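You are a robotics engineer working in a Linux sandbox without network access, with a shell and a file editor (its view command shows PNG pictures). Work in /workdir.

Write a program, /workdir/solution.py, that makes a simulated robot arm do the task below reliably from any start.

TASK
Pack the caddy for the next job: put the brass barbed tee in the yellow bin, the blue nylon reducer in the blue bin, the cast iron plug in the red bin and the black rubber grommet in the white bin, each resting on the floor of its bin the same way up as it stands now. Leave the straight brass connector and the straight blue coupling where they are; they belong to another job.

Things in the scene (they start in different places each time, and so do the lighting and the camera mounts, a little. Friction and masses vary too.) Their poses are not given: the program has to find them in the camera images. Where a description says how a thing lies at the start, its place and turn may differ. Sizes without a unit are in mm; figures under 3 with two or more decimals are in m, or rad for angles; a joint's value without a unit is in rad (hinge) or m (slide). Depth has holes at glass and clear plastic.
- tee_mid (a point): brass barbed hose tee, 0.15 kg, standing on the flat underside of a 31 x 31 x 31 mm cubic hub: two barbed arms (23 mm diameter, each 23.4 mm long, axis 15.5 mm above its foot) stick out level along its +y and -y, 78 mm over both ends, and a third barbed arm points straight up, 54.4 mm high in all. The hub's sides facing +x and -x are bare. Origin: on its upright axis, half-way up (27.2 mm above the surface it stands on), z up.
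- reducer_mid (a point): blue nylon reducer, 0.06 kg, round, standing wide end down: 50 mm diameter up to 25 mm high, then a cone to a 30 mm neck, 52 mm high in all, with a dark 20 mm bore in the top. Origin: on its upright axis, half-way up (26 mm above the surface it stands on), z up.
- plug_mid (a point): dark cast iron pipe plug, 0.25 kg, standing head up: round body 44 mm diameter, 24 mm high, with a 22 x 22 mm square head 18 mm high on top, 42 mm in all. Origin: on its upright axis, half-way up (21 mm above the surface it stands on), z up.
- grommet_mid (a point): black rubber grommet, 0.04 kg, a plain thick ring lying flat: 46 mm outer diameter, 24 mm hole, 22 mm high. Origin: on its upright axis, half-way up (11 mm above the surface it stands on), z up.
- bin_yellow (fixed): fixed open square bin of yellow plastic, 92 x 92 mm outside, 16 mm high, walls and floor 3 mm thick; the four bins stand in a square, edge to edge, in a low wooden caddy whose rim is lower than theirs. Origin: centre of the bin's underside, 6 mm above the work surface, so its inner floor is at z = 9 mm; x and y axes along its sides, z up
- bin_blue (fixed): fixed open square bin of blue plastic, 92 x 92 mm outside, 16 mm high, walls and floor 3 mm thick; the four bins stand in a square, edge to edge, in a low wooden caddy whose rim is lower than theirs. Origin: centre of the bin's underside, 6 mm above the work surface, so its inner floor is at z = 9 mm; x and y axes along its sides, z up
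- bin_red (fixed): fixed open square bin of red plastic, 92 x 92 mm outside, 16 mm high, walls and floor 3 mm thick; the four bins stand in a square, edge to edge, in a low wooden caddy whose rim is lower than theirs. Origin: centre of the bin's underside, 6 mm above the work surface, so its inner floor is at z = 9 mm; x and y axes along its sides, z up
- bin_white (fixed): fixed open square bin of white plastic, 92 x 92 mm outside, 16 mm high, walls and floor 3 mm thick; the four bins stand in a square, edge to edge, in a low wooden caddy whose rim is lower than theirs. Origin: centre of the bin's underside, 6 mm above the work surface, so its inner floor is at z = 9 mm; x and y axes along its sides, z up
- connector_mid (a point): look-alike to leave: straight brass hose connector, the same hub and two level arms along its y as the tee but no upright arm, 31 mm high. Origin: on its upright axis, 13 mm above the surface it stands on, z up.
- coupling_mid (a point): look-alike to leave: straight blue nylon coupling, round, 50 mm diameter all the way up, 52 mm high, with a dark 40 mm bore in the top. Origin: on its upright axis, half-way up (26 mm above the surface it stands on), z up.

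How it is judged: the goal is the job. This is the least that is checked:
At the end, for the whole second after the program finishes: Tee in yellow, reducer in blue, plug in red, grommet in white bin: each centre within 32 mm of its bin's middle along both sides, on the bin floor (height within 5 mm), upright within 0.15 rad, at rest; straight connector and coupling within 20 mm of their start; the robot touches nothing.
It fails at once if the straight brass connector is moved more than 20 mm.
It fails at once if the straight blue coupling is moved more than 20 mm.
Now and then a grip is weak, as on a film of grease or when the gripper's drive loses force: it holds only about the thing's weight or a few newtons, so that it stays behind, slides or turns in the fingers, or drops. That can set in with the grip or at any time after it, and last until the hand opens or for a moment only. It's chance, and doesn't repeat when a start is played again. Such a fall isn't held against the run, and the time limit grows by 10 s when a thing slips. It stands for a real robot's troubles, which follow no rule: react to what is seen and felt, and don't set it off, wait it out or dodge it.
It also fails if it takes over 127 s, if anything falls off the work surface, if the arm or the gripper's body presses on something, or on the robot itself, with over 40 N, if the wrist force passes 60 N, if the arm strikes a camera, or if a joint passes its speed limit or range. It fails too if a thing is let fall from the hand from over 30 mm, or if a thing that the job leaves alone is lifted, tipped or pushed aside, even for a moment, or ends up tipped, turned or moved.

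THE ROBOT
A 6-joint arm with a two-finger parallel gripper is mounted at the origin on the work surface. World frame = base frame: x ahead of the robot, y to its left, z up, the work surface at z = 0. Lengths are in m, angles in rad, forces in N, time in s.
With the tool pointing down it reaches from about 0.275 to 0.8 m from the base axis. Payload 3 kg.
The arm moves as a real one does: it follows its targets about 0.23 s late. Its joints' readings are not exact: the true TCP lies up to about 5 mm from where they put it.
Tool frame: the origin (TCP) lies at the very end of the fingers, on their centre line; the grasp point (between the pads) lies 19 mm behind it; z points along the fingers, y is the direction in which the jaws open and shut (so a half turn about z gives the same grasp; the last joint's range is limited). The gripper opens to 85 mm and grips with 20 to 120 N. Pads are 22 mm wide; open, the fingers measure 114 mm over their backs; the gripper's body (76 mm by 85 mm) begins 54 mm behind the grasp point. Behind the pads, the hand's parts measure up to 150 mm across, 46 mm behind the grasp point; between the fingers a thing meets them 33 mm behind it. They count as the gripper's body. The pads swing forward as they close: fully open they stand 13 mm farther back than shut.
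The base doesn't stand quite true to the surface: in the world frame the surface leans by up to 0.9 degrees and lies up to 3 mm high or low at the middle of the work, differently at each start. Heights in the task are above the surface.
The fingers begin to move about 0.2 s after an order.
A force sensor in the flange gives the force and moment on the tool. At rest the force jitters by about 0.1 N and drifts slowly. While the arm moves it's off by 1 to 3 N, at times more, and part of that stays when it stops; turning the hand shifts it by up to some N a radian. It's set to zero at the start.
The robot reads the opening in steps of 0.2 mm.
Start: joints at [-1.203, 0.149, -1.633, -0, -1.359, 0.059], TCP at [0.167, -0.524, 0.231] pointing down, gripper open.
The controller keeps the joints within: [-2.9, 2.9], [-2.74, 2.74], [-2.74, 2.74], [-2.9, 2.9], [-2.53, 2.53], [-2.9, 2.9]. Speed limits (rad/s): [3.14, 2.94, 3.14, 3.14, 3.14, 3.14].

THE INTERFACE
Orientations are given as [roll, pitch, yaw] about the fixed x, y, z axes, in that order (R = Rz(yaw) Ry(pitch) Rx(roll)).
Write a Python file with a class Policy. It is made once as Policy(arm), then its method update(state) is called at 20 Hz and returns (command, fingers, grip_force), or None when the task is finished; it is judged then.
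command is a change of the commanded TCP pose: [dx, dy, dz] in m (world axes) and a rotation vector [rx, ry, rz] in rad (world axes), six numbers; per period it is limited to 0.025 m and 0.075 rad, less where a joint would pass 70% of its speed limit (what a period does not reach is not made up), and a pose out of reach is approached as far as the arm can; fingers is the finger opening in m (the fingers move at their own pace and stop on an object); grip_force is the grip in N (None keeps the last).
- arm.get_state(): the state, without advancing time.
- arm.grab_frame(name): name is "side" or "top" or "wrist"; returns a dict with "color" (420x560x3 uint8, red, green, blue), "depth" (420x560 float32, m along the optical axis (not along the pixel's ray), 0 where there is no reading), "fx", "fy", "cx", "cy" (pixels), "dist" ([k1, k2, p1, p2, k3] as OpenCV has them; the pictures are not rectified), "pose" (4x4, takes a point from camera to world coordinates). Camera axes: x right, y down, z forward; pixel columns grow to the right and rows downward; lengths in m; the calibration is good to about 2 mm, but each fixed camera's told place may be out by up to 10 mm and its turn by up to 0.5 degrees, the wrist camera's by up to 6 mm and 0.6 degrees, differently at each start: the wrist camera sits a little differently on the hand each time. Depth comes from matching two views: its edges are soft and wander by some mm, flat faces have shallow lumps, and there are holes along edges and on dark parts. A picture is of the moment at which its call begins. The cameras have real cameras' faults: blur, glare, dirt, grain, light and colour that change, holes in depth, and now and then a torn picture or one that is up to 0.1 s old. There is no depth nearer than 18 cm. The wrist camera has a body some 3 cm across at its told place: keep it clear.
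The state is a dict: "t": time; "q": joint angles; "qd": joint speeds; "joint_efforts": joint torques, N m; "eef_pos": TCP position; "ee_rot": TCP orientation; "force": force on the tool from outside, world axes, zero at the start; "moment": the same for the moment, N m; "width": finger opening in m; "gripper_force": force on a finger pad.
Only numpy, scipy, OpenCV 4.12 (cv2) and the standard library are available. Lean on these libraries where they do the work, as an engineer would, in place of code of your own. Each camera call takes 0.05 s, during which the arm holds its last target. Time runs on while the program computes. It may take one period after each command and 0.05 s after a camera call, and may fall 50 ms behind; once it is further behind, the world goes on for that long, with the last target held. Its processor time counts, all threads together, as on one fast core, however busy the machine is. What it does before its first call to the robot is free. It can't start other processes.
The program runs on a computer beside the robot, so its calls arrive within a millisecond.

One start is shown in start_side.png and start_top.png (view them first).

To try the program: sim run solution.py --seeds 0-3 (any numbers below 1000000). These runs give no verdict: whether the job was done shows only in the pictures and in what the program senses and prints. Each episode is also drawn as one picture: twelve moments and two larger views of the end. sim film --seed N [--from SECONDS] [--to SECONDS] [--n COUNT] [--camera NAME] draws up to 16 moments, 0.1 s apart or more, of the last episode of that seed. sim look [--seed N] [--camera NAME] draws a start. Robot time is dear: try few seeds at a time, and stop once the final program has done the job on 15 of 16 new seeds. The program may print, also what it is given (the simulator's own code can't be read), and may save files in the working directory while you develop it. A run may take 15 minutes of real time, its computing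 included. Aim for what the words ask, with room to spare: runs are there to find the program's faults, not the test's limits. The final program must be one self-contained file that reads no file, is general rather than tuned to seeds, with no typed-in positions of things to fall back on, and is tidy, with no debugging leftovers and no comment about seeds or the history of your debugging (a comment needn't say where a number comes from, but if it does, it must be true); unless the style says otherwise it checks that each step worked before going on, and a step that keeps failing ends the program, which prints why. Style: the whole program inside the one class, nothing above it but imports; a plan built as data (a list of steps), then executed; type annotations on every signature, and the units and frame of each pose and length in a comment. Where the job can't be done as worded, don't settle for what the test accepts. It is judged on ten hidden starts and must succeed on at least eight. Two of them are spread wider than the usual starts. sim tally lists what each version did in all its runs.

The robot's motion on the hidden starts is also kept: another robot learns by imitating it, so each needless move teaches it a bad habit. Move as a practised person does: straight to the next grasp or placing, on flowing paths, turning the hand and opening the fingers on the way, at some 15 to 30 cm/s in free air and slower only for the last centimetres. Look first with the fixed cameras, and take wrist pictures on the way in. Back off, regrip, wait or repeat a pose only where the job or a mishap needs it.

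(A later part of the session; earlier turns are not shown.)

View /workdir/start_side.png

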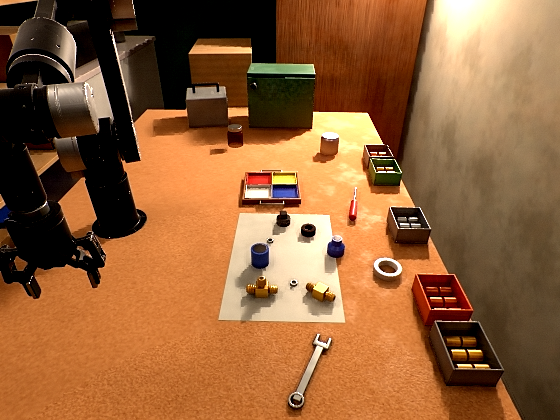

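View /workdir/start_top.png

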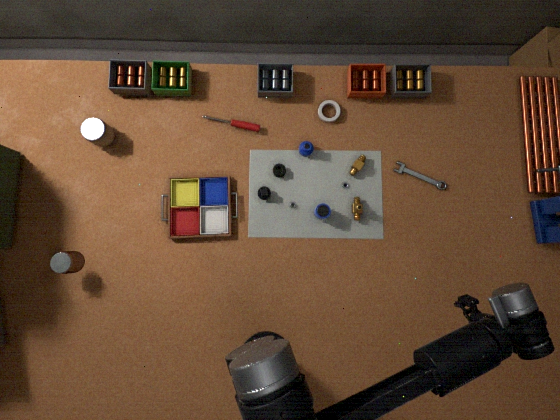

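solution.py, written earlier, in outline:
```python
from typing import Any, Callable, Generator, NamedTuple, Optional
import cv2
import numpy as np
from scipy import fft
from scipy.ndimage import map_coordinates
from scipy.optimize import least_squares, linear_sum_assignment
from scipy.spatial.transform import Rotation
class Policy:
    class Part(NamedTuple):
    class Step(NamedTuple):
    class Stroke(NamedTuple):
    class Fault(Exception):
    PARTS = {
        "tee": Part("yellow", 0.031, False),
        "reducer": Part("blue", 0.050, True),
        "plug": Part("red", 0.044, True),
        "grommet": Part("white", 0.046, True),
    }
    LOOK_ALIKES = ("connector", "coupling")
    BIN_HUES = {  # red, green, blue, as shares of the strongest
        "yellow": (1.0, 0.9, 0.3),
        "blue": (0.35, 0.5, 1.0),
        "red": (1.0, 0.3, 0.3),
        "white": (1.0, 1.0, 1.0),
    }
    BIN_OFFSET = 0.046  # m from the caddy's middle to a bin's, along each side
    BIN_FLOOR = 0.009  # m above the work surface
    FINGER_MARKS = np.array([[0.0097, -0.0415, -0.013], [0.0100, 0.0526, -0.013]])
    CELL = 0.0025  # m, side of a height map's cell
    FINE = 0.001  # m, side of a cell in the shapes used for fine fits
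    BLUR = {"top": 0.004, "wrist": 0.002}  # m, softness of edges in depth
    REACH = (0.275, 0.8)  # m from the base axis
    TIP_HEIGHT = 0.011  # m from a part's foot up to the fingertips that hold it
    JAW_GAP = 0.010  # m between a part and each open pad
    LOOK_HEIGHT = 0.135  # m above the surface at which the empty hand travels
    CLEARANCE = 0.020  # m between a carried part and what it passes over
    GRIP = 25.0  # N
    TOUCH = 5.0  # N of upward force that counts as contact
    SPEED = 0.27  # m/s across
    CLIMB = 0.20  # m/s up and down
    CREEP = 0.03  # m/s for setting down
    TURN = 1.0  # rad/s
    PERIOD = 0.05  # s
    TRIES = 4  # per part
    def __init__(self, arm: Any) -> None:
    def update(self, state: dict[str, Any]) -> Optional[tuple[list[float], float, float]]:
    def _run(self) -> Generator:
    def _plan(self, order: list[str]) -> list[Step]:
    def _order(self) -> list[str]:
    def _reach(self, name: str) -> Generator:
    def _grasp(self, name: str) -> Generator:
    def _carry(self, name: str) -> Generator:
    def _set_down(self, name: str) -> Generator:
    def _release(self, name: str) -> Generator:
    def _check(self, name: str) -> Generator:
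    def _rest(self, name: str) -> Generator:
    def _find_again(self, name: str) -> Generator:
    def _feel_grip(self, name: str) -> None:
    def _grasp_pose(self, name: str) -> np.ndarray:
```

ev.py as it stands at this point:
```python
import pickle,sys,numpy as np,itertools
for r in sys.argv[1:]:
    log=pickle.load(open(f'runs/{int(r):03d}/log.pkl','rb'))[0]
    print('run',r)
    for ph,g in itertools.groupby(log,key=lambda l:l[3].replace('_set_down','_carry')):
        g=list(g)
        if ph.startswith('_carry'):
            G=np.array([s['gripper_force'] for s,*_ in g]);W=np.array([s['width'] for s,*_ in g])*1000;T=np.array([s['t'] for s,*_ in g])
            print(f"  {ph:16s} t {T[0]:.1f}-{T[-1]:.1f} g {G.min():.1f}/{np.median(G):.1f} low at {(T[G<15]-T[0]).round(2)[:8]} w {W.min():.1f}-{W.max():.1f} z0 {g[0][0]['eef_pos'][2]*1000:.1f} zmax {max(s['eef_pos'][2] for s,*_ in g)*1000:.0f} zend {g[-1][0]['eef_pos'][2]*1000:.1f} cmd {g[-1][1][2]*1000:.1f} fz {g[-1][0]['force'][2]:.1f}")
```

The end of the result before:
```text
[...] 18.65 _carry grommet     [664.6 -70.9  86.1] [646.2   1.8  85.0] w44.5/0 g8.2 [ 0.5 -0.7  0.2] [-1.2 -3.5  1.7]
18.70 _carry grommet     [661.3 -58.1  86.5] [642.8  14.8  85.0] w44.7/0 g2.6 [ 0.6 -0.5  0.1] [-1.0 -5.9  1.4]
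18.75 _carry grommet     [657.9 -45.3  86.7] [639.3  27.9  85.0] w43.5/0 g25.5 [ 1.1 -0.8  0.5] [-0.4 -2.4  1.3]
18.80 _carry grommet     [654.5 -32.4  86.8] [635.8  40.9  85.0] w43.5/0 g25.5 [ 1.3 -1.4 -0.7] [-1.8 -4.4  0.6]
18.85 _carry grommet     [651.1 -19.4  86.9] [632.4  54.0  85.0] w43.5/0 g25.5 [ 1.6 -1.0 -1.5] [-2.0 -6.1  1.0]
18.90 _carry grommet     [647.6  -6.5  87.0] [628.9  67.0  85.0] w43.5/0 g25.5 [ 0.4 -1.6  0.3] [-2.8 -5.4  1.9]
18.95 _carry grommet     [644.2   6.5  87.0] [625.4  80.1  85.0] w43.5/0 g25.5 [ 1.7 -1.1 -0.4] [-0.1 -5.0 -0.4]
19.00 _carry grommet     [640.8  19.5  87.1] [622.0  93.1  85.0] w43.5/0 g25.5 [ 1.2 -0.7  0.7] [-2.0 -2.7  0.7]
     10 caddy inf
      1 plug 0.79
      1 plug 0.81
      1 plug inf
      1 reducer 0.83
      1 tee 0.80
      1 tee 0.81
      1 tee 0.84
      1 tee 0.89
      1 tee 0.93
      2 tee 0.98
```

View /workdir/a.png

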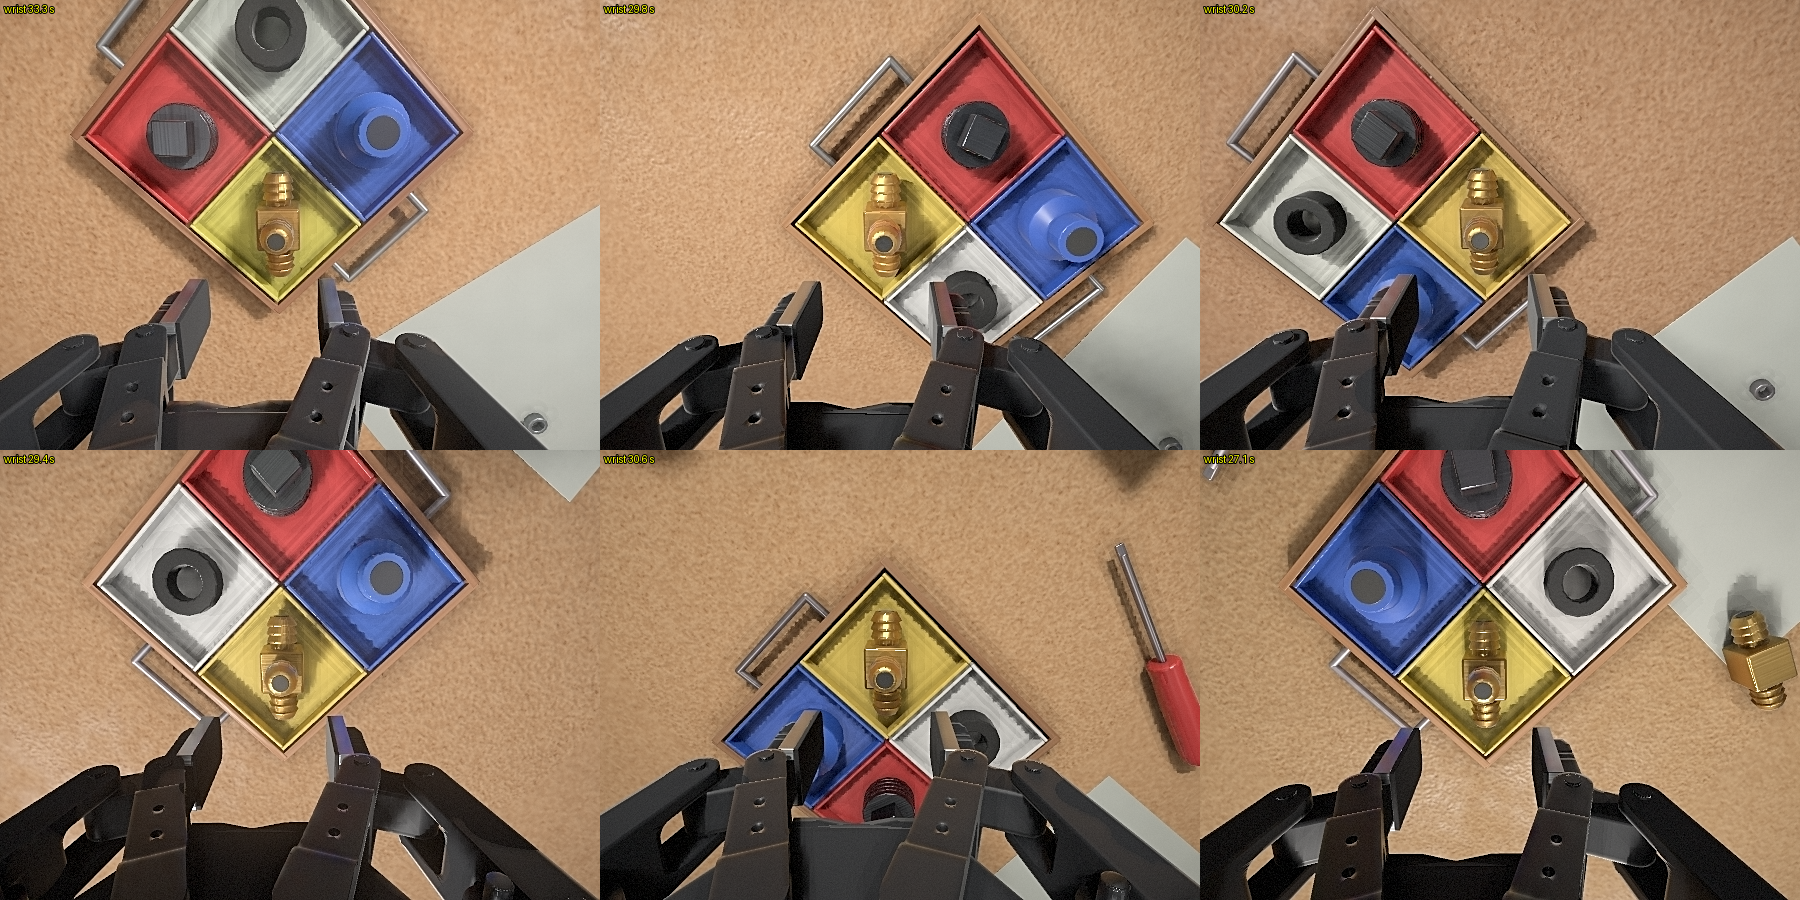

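```bash
cd /workdir; cat > pl.py <<'E'
import pickle,sys,numpy as np,cv2
ims=[]
for r in sys.argv[1:]:
    log=pickle.load(open(f'runs/{int(r):03d}/log.pkl','rb'))[0]
    t=np.array([s['t'] for s,*_ in log]);P=np.array([s['eef_pos'] for s,*_ in log]);W=np.array([s['width'] for s,*_ in log]);Y=np.unwrap([s['ee_rot'][2] for s,*_ in log])
    v=np.linalg.norm(np.gradient(P,t,axis=0),axis=1)
    im=np.full((220,2000,3),255,np.uint8);k=1500/max(36,t[-1])
    for y in(0,.1,.2,.3): cv2.line(im,(0,int(210-y*600)),(1500,int(210-y*600)),(220,220,220))
    for y,c in((v,(0,0,255)),(P[:,2],(255,0,0)),(W,(0,160,0)),(Y*.05+.2,(0,180,220))): cv2.polylines(im,[np.int32(np.c_[t*k,210-y*600])],0,c,1,cv2.LINE_AA)
    cv2.polylines(im,[np.int32(np.c_[1780+P[:,1]*500,210-P[:,2]*900])],0,(0,0,0),1,cv2.LINE_AA)
    cv2.putText(im,r,(5,20),0,.6,(0,0,0));ims.append(im)
cv2.imwrite('a.png',np.vstack(ims))
E
python3 pl.py 1 2 3 4 5 6; for i in 1 2 3 4 5 6; do grep -B1 -A1 -h 'loc caddy' runs/00$i/notes.txt; echo; done
```

View /workdir/a.png

```text
3.44 _carry plug hand [ 0.4017 -0.311   0.0095 -0.7701] w 0.0428
   6.14 loc caddy [ 0.4665  0.2925 -0.0022  0.0313] inf hand [ 0.4897  0.2118  0.0894 -0.7587]
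   6.29 loc caddy [ 0.4654  0.295  -0.0022  0.0446] 0.46 hand [ 0.4957  0.2486  0.0894 -0.7578]
   6.44 loc caddy [ 0.4652  0.2946 -0.0022  0.0431] 0.42 hand [ 0.5021  0.2855  0.0897 -0.7564]
6.54 _set_down plug hand [ 0.5055  0.3068  0.0895 -0.7547] w 0.0426

4.46 _carry grommet hand [ 0.6036 -0.1812  0.0138 -1.7896] w 0.0439
   6.16 loc caddy [ 0.5871  0.2315  0.006  -0.1559] inf hand [ 0.5579  0.0721  0.0995 -1.2174]
   6.31 loc caddy [ 0.5871  0.2315  0.006  -0.1559] inf hand [ 0.551   0.1086  0.0996 -1.1341]
   6.46 loc caddy [ 0.5896  0.2262  0.006  -0.153 ] 0.51 hand [ 0.5428  0.1443  0.0996 -1.0521]
   6.61 loc caddy [ 0.5894  0.2266  0.006  -0.1512] 0.49 hand [ 0.5362  0.172   0.1005 -0.9883]
6.71 _set_down grommet hand [ 0.535   0.1833  0.1001 -0.9633] w 0.0435

3.90 _carry plug hand [ 0.5028 -0.2127  0.0174 -1.0077] w 0.0428
   5.65 loc caddy [ 0.5242  0.2341  0.0038 -0.1821] inf hand [ 0.5445  0.0611  0.0989 -0.9799]
   5.80 loc caddy [ 0.5242  0.2341  0.0038 -0.1821] inf hand [ 0.5498  0.098   0.099  -0.9761]
   5.95 loc caddy [ 0.5242  0.2341  0.0038 -0.1821] inf hand [ 0.5552  0.134   0.0992 -0.9717]
   6.10 loc caddy [ 0.5219  0.2315  0.0038 -0.1473] 0.52 hand [ 0.5589  0.1615  0.0986 -0.9674]
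   6.25 loc caddy [ 0.5221  0.2316  0.0038 -0.1539] 0.46 hand [ 0.5602  0.1746  0.0964 -0.9664]
6.35 _set_down plug hand [ 0.5605  0.1777  0.0955 -0.9669] w 0.0426

3.89 _carry grommet hand [ 0.4419 -0.1537  0.0162 -0.6023] w 0.0437
   5.89 loc caddy [0.4762 0.2617 0.0063 0.2004] 0.52 hand [ 0.4903  0.1817  0.0982 -0.6051]
   6.04 loc caddy [0.4761 0.2621 0.0063 0.195 ] 0.49 hand [ 0.4955  0.2186  0.0982 -0.6055]
6.14 _set_down grommet hand [ 0.4992  0.2436  0.0985 -0.6052] w 0.0435

4.38 _carry grommet hand [ 0.4706 -0.0775  0.016  -0.8758] w 0.0443
   5.38 loc caddy [ 0.5815  0.1502  0.0024 -0.0456] inf hand [ 0.4953 -0.0063  0.0937 -0.86  ]
   5.53 loc caddy [ 0.5816  0.1489  0.0024 -0.0345] 0.52 hand [ 0.5067  0.0275  0.0948 -0.8512]
   5.68 loc caddy [ 0.5828  0.149   0.0024 -0.0309] 0.48 hand [ 0.5184  0.0614  0.0952 -0.842 ]
5.78 _set_down grommet hand [ 0.5247  0.0803  0.0952 -0.8362] w 0.0441

3.71 _carry grommet hand [ 0.5756 -0.3603  0.0114 -0.8633] w 0.0437
   6.11 loc caddy [ 0.5915  0.2498  0.0074 -0.0923] inf hand [ 0.6202  0.0781  0.1028 -0.8742]
   6.26 loc caddy [ 0.5915  0.2498  0.0074 -0.0923] inf hand [ 0.6238  0.1151  0.1029 -0.8752]
   6.41 loc caddy [ 0.5915  0.2498  0.0074 -0.0923] inf hand [ 0.6276  0.1516  0.1031 -0.8754]
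   6.56 loc caddy [ 0.5907  0.2486  0.0074 -0.08  ] 0.50 hand [ 0.6305  0.1799  0.1023 -0.8747]
   6.71 loc caddy [ 0.5901  0.249   0.0074 -0.0781] 0.41 hand [ 0.632   0.1936  0.0995 -0.8756]
6.81 _set_down grommet hand [ 0.6323  0.1968  0.0984 -0.8768] w 0.0435
```

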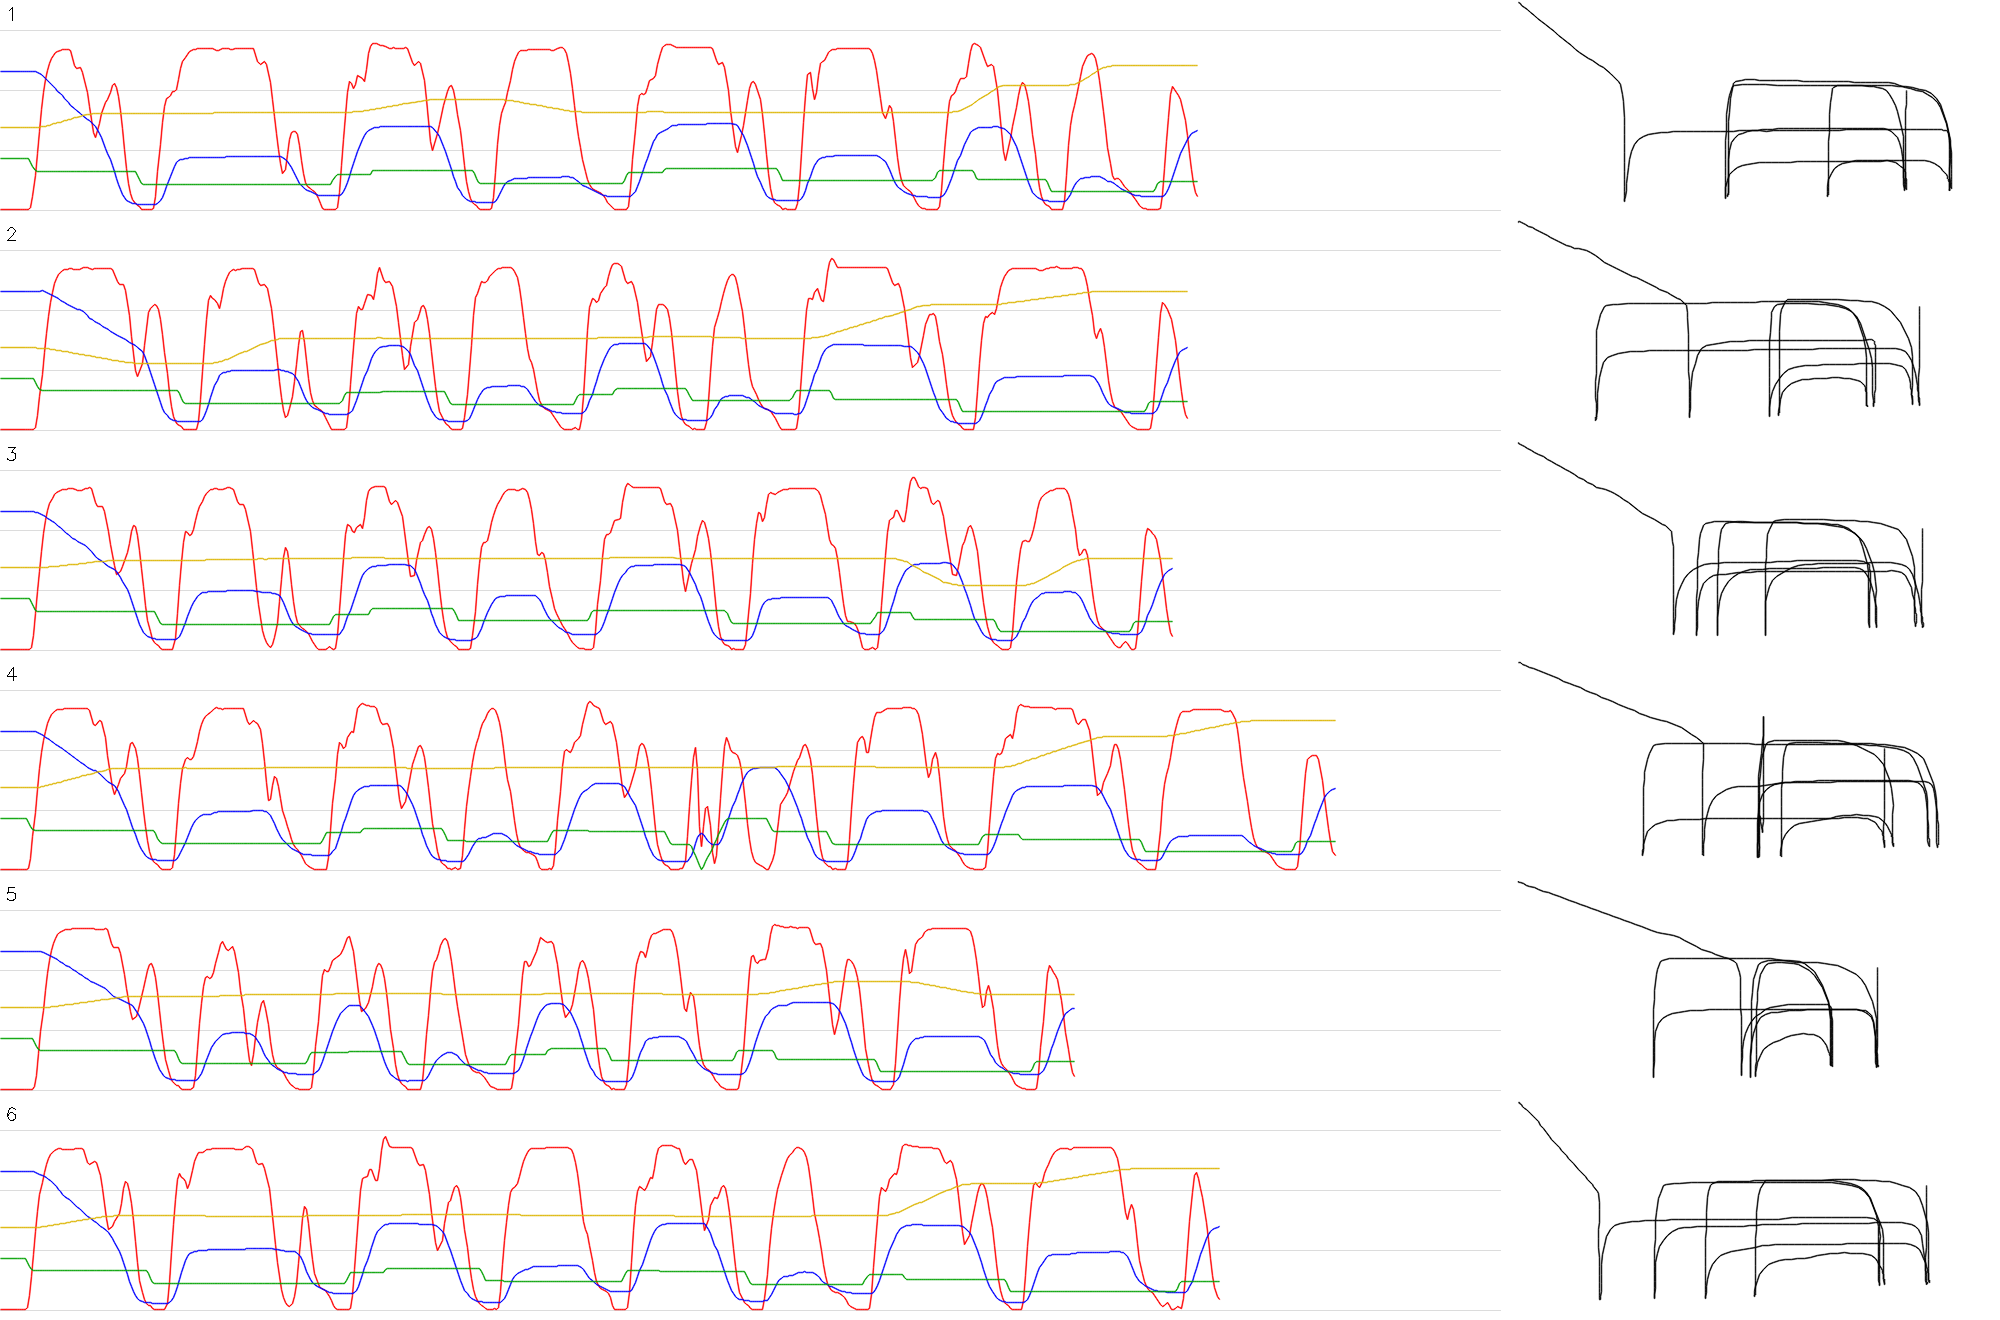

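```bash
cd /workdir; cat > an.py <<'E'
import pickle,glob,re,numpy as np,cv2
from solution import Policy
from scipy.ndimage import map_coordinates
import itertools
np.set_printoptions(precision=2,suppress=True,linewidth=170)
class Arm:
    def get_state(s): return s.st
    def grab_frame(s,n): return s.f
a=Arm();p=Policy(a)
k=cv2.getStructuringElement(cv2.MORPH_ELLIPSE,(7,7))
band={n:(cv2.erode(s,k),cv2.dilate(s,k)) for n,s in p.shapes.items()}
def stat(n,c,q):
    l=p._turn(c[:,:2]-q[:2],-q[3]);x,y=abs(l).T
    near={"caddy": np.maximum(x, y) < 0.108, "tee": (x < 0.046) & (y < 0.024)}.get(n, np.hypot(x, y) < 0.03)
    lo,hi=(map_coordinates(b,l[near].T/.001+len(b)//2,order=0) for b in band[n]);h=c[near,2]
    e=np.maximum(np.maximum(lo-h,h-hi),0);return np.mean(e>.004),(lo>.01).sum()
prof=[];S={}
for r in range(7):
    log,mount,poses,bins=pickle.load(open(f'runs/{r:03d}/log.pkl','rb'));p.mount=mount
    L=[l.split() for l in open(f'runs/{r:03d}/notes.txt') if ' loc ' in l]
    F=[pickle.load(open(f,'rb')) for f in sorted(glob.glob(f'runs/{r:03d}/f*.pkl'))]
    last={}
    for (n,st,f,ps),l in zip(F[-len(L):],L):
        a.st,a.f=st,f;p.poses=ps;n=l[2]
        c,pl=p._wrist_cloud(ps[n][:2]);inb=n!='caddy' and p._in_caddy(ps[n][None,:2],.1)[0]
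        if inb:c=c-[0,0,.009]
        q,m=p._locate(n,c,ps[n],.035);sr=p._search((n,),c,ps[n][:2],.035)[0][1]
        if m>5: continue
        S.setdefault((n,bool(inb)),[]).append((m,sr,*stat(n,c,q),stat(n,c+[0,0,.006],q)[0],stat(n,c+np.c_[0*c[:,:2],(c[:,0]-q[0])*.3*(c[:,2]>.01)],q)[0]))
        z=np.r_[q[:2],pl@[*q[:2],1]]
        if (n,inb) in last and np.linalg.norm(z-last[n,inb])>.0025: print('jump',r,st['t'],n,(z-last[n,inb])*1000)
        last[n,inb]=z
        if n=='reducer' and not inb: prof.append(np.c_[np.linalg.norm(c[:,:2]-q[:2],axis=1),c[:,2]])
for n,v in S.items(): print(n,len(v),'min',np.min(v,0),'med',np.median(v,0),'max',np.max(v,0))
prof=np.vstack(prof)*1000
print([(h,round(np.median(prof[(abs(prof[:,1]-h)<1)&(prof[:,0]<32),0]),1)) for h in range(6,52,3)])
# colours
H=np.array(list(p.BIN_HUES.values()))
for k in range(8):
    d=pickle.load(open(f'data/cap{k}.pkl','rb'));a.st=d['state'];a.f=d['top'][0];p.poses={};p._survey();cad=p.poses['caddy']
    for cam in('top','side'):
        a.f=f=d[cam][0];p._grab(cam);P=cv2.transform(p.rays[cam]*f['depth'][...,None],f['pose'][:3]).reshape(-1,3);col=f['color'].reshape(-1,3)
        l=p._turn(P[:,:2]-cad[:2],-cad[3]);hu=np.array([np.median(col[(abs(l-b).max(1)<.03)&(abs(P[:,2])<.04)],0) for b in p.bins.values()]);hn=hu/hu.max(1,keepdims=True)
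        C=((H[:,None]-hn)**2).sum(-1);cs=[C[range(4),q].sum() for q in itertools.permutations(range(4))]
        print(k,cam,'margin',round(min(cs[1:])-cs[0],2),hu.astype(int).tolist())
E
OPENBLAS_NUM_THREADS=1 python3 an.py
```

```text
jump 4 18.1417 plug [-5.03 -2.58 -0.1 ]
('reducer', False) 42 min [  0.45   0.02   0.   438.     0.28   0.01] med [  0.66   0.03   0.   579.     0.44   0.03] max [  0.83   0.14   0.01 825.     0.5    0.08]
('caddy', False) 14 min [  0.41   0.18   0.01 409.     0.72   0.17] med [  0.49   0.22   0.01 666.     0.78   0.3 ] max [   0.52    0.25    0.02 1065.      0.83    0.39]
('reducer', True) 7 min [  0.74   0.04   0.   796.     0.38   0.02] med [  0.76   0.05   0.   860.     0.42   0.02] max [  0.78   0.06   0.   951.     0.45   0.03]
('grommet', False) 85 min [ 0.39  0.09  0.   53.    0.53  0.09] med [  0.53   0.13   0.01 213.     0.73   0.15] max [  0.74   0.22   0.02 255.     0.83   0.18]
('grommet', True) 7 min [  0.58   0.13   0.   248.     0.69   0.15] med [  0.64   0.16   0.   295.     0.72   0.17] max [  0.75   0.19   0.01 330.     0.77   0.17]
('plug', False) 49 min [  0.44   0.03   0.   286.     0.58   0.08] med [  0.57   0.05   0.01 385.     0.72   0.1 ] max [  0.81   0.13   0.02 618.     0.86   0.13]
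('plug', True) 7 min [  0.67   0.06   0.01 434.     0.67   0.1 ] med [  0.7    0.07   0.01 574.     0.68   0.11] max [  0.79   0.08   0.01 626.     0.72   0.12]
('tee', False) 44 min [  0.42   0.03   0.   417.     0.38   0.01] med [  0.56   0.04   0.01 553.     0.55   0.15] max [  0.98   0.09   0.02 695.     0.61   0.2 ]
('tee', True) 7 min [  0.72   0.06   0.03 606.     0.5    0.08] med [  0.76   0.08   0.05 697.     0.54   0.12] max [  0.81   0.08   0.06 731.     0.55   0.16]
[(6, np.float64(25.8)), (9, np.float64(25.4)), (12, np.float64(25.3)), (15, np.float64(25.3)), (18, np.float64(25.1)), (21, np.float64(24.8)), (24, np.float64(24.2)), (27, np.float64(22.3)), (30, np.float64(19.3)), (33, np.float64(16.6)), (36, np.float64(15.6)), (39, np.float64(15.5)), (42, np.float64(15.3)), (45, np.float64(15.3)), (48, np.float64(14.9)), (51, np.float64(11.3))]
0 top margin 0.48 [[255, 255, 167], [128, 171, 255], [255, 148, 145], [255, 255, 255]]
0 side margin 0.32 [[255, 255, 147], [170, 173, 236], [255, 187, 159], [255, 255, 255]]
1 top margin 0.56 [[255, 236, 122], [112, 123, 208], [245, 112, 103], [255, 255, 251]]
1 side margin 0.1 [[255, 255, 214], [246, 212, 204], [255, 216, 161], [255, 255, 255]]
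2 top margin 0.48 [[255, 255, 167], [145, 173, 251], [255, 127, 115], [255, 255, 255]]
2 side margin -0.12 [[255, 255, 164], [255, 221, 201], [255, 255, 214], [255, 255, 246]]
3 top margin 0.63 [[242, 220, 102], [68, 94, 174], [204, 78, 73], [243, 242, 235]]
3 side margin 0.0 [[255, 255, 255], [255, 255, 255], [255, 216, 202], [255, 255, 255]]
4 top margin 0.56 [[255, 253, 152], [111, 148, 247], [242, 102, 109], [251, 255, 254]]
4 side margin 0.92 [[255, 255, 88], [57, 109, 219], [255, 49, 34], [255, 255, 255]]
5 top margin 0.56 [[240, 228, 145], [104, 125, 214], [204, 94, 103], [239, 244, 250]]
5 side margin 0.58 [[255, 255, 150], [114, 142, 255], [255, 104, 89], [255, 255, 255]]
6 top margin 0.73 [[242, 225, 102], [69, 100, 191], [216, 70, 70], [247, 245, 244]]
6 side margin 0.92 [[255, 255, 88], [94, 100, 201], [255, 56, 39], [255, 255, 255]]
7 top margin 0.7 [[248, 233, 110], [83, 115, 215], [239, 86, 82], [251, 249, 246]]
7 side margin 0.0 [[255, 255, 255], [255, 255, 255], [255, 236, 211], [255, 255, 255]]
```

```bash
cd /workdir; cat > kin.py <<'E'
import pickle,numpy as np
np.set_printoptions(precision=4,suppress=True,linewidth=170)
Q=[];P=[]
for r in range(7):
    log=pickle.load(open(f'runs/{r:03d}/log.pkl','rb'))[0]
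    Q+=[s['q'] for s,*_ in log];P+=[s['eef_pos'] for s,*_ in log]
    print(r,np.array([(s['eef_pos'][:2]-c[:2])*1000 for (s,c,w,ph),(_,_,_,ph0) in zip(log[1:],log) if ph!=ph0 and ph.startswith('_carry')]).round(1).tolist())
Q=np.array(Q);P=np.array(P)
r=P[:,0]*np.cos(Q[:,0])+P[:,1]*np.sin(Q[:,0]);a=Q[:,1];b=Q[:,1]-Q[:,2]
A=np.c_[np.sin(a),np.cos(a),np.sin(b),np.cos(b),np.ones(len(a))]
cr=np.linalg.lstsq(A,r,rcond=None)[0];cz=np.linalg.lstsq(A,P[:,2],rcond=None)[0];print(cr,cz,(A@cr-r).std(),Q.min(0),Q.max(0))
from scipy.optimize import fsolve
def fk(q):
    v=np.array([np.sin(q[0]),np.cos(q[0]),np.sin(q[0]-q[1]),np.cos(q[0]-q[1]),1]);return np.array([v@cr,v@cz])
for z in(.01,.14):
  for R in(.3,.4,.6,.7,.75,.78,.8):
    q=fsolve(lambda q:fk(q)-[R,z],[.6,-1.2]);J=np.array([(fk(q+d)-fk(q))/1e-6 for d in np.eye(2)*1e-6]).T
    print(z,R,q,'rad per 24mm',np.linalg.norm(np.linalg.inv(J),axis=1)*.024)
E
python3 kin.py
```

```text
0 [[0.3, -0.6], [0.2, 0.3], [0.4, -0.3], [0.4, -0.4]]
1 [[0.3, -0.6], [0.7, -0.3], [0.5, -0.3], [0.5, -0.1]]
2 [[0.5, -0.4], [0.5, -0.2], [0.5, -0.2], [0.5, -0.5]]
3 [[0.7, -0.6], [0.5, -0.3], [0.5, -0.3], [0.5, -0.2]]
4 [[0.9, -0.3], [0.8, -0.1], [0.6, -0.2], [0.5, -0.2], [0.5, -0.4]]
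5 [[0.7, -0.5], [0.6, -0.2], [0.6, -0.2], [0.5, -0.3]]
6 [[0.5, -0.5], [0.6, -0.3], [0.5, -0.2], [0.6, -0.3]]
[ 0.3796  0.0095  0.5243 -0.0057 -0.0295] [ 0.      0.3769  0.      0.5043 -0.0357] 0.0014920604279930385 [-1.2031 -0.1227 -2.1211 -0.0001 -1.3595 -0.9166] [ 0.7434  0.7847 -1.1629  0.0002 -0.8788  1.8547]
0.01 0.3 [-0.2328 -2.4938] rad per 24mm [0.1056 0.0632]
0.01 0.4 [ 0.0542 -2.2318] rad per 24mm [0.0811 0.064 ]
0.01 0.6 [ 0.5079 -1.6603] rad per 24mm [0.0643 0.0761]
0.01 0.7 [ 0.7372 -1.3148] rad per 24mm [0.0664 0.092 ]
0.01 0.75 [ 0.8663 -1.109 ] rad per 24mm [0.072  0.1071]
0.01 0.78 [ 0.9534 -0.9667] rad per 24mm [0.0787 0.1219]
0.01 0.8 [ 1.018  -0.8595] rad per 24mm [0.0859 0.1366]
0.14 0.3 [-0.4907 -2.3776] rad per 24mm [0.0899 0.0628]
0.14 0.4 [-0.1726 -2.1418] rad per 24mm [0.075  0.0649]
0.14 0.6 [ 0.3453 -1.5884] rad per 24mm [0.0638 0.0788]
0.14 0.7 [ 0.6023 -1.2393] rad per 24mm [0.0679 0.097 ]
0.14 0.75 [ 0.7466 -1.0258] rad per 24mm [0.0756 0.1155]
0.14 0.78 [ 0.8449 -0.8742] rad per 24mm [0.0849 0.1348]
0.14 0.8 [ 0.9193 -0.7567] rad per 24mm [0.0956 0.1556]
```

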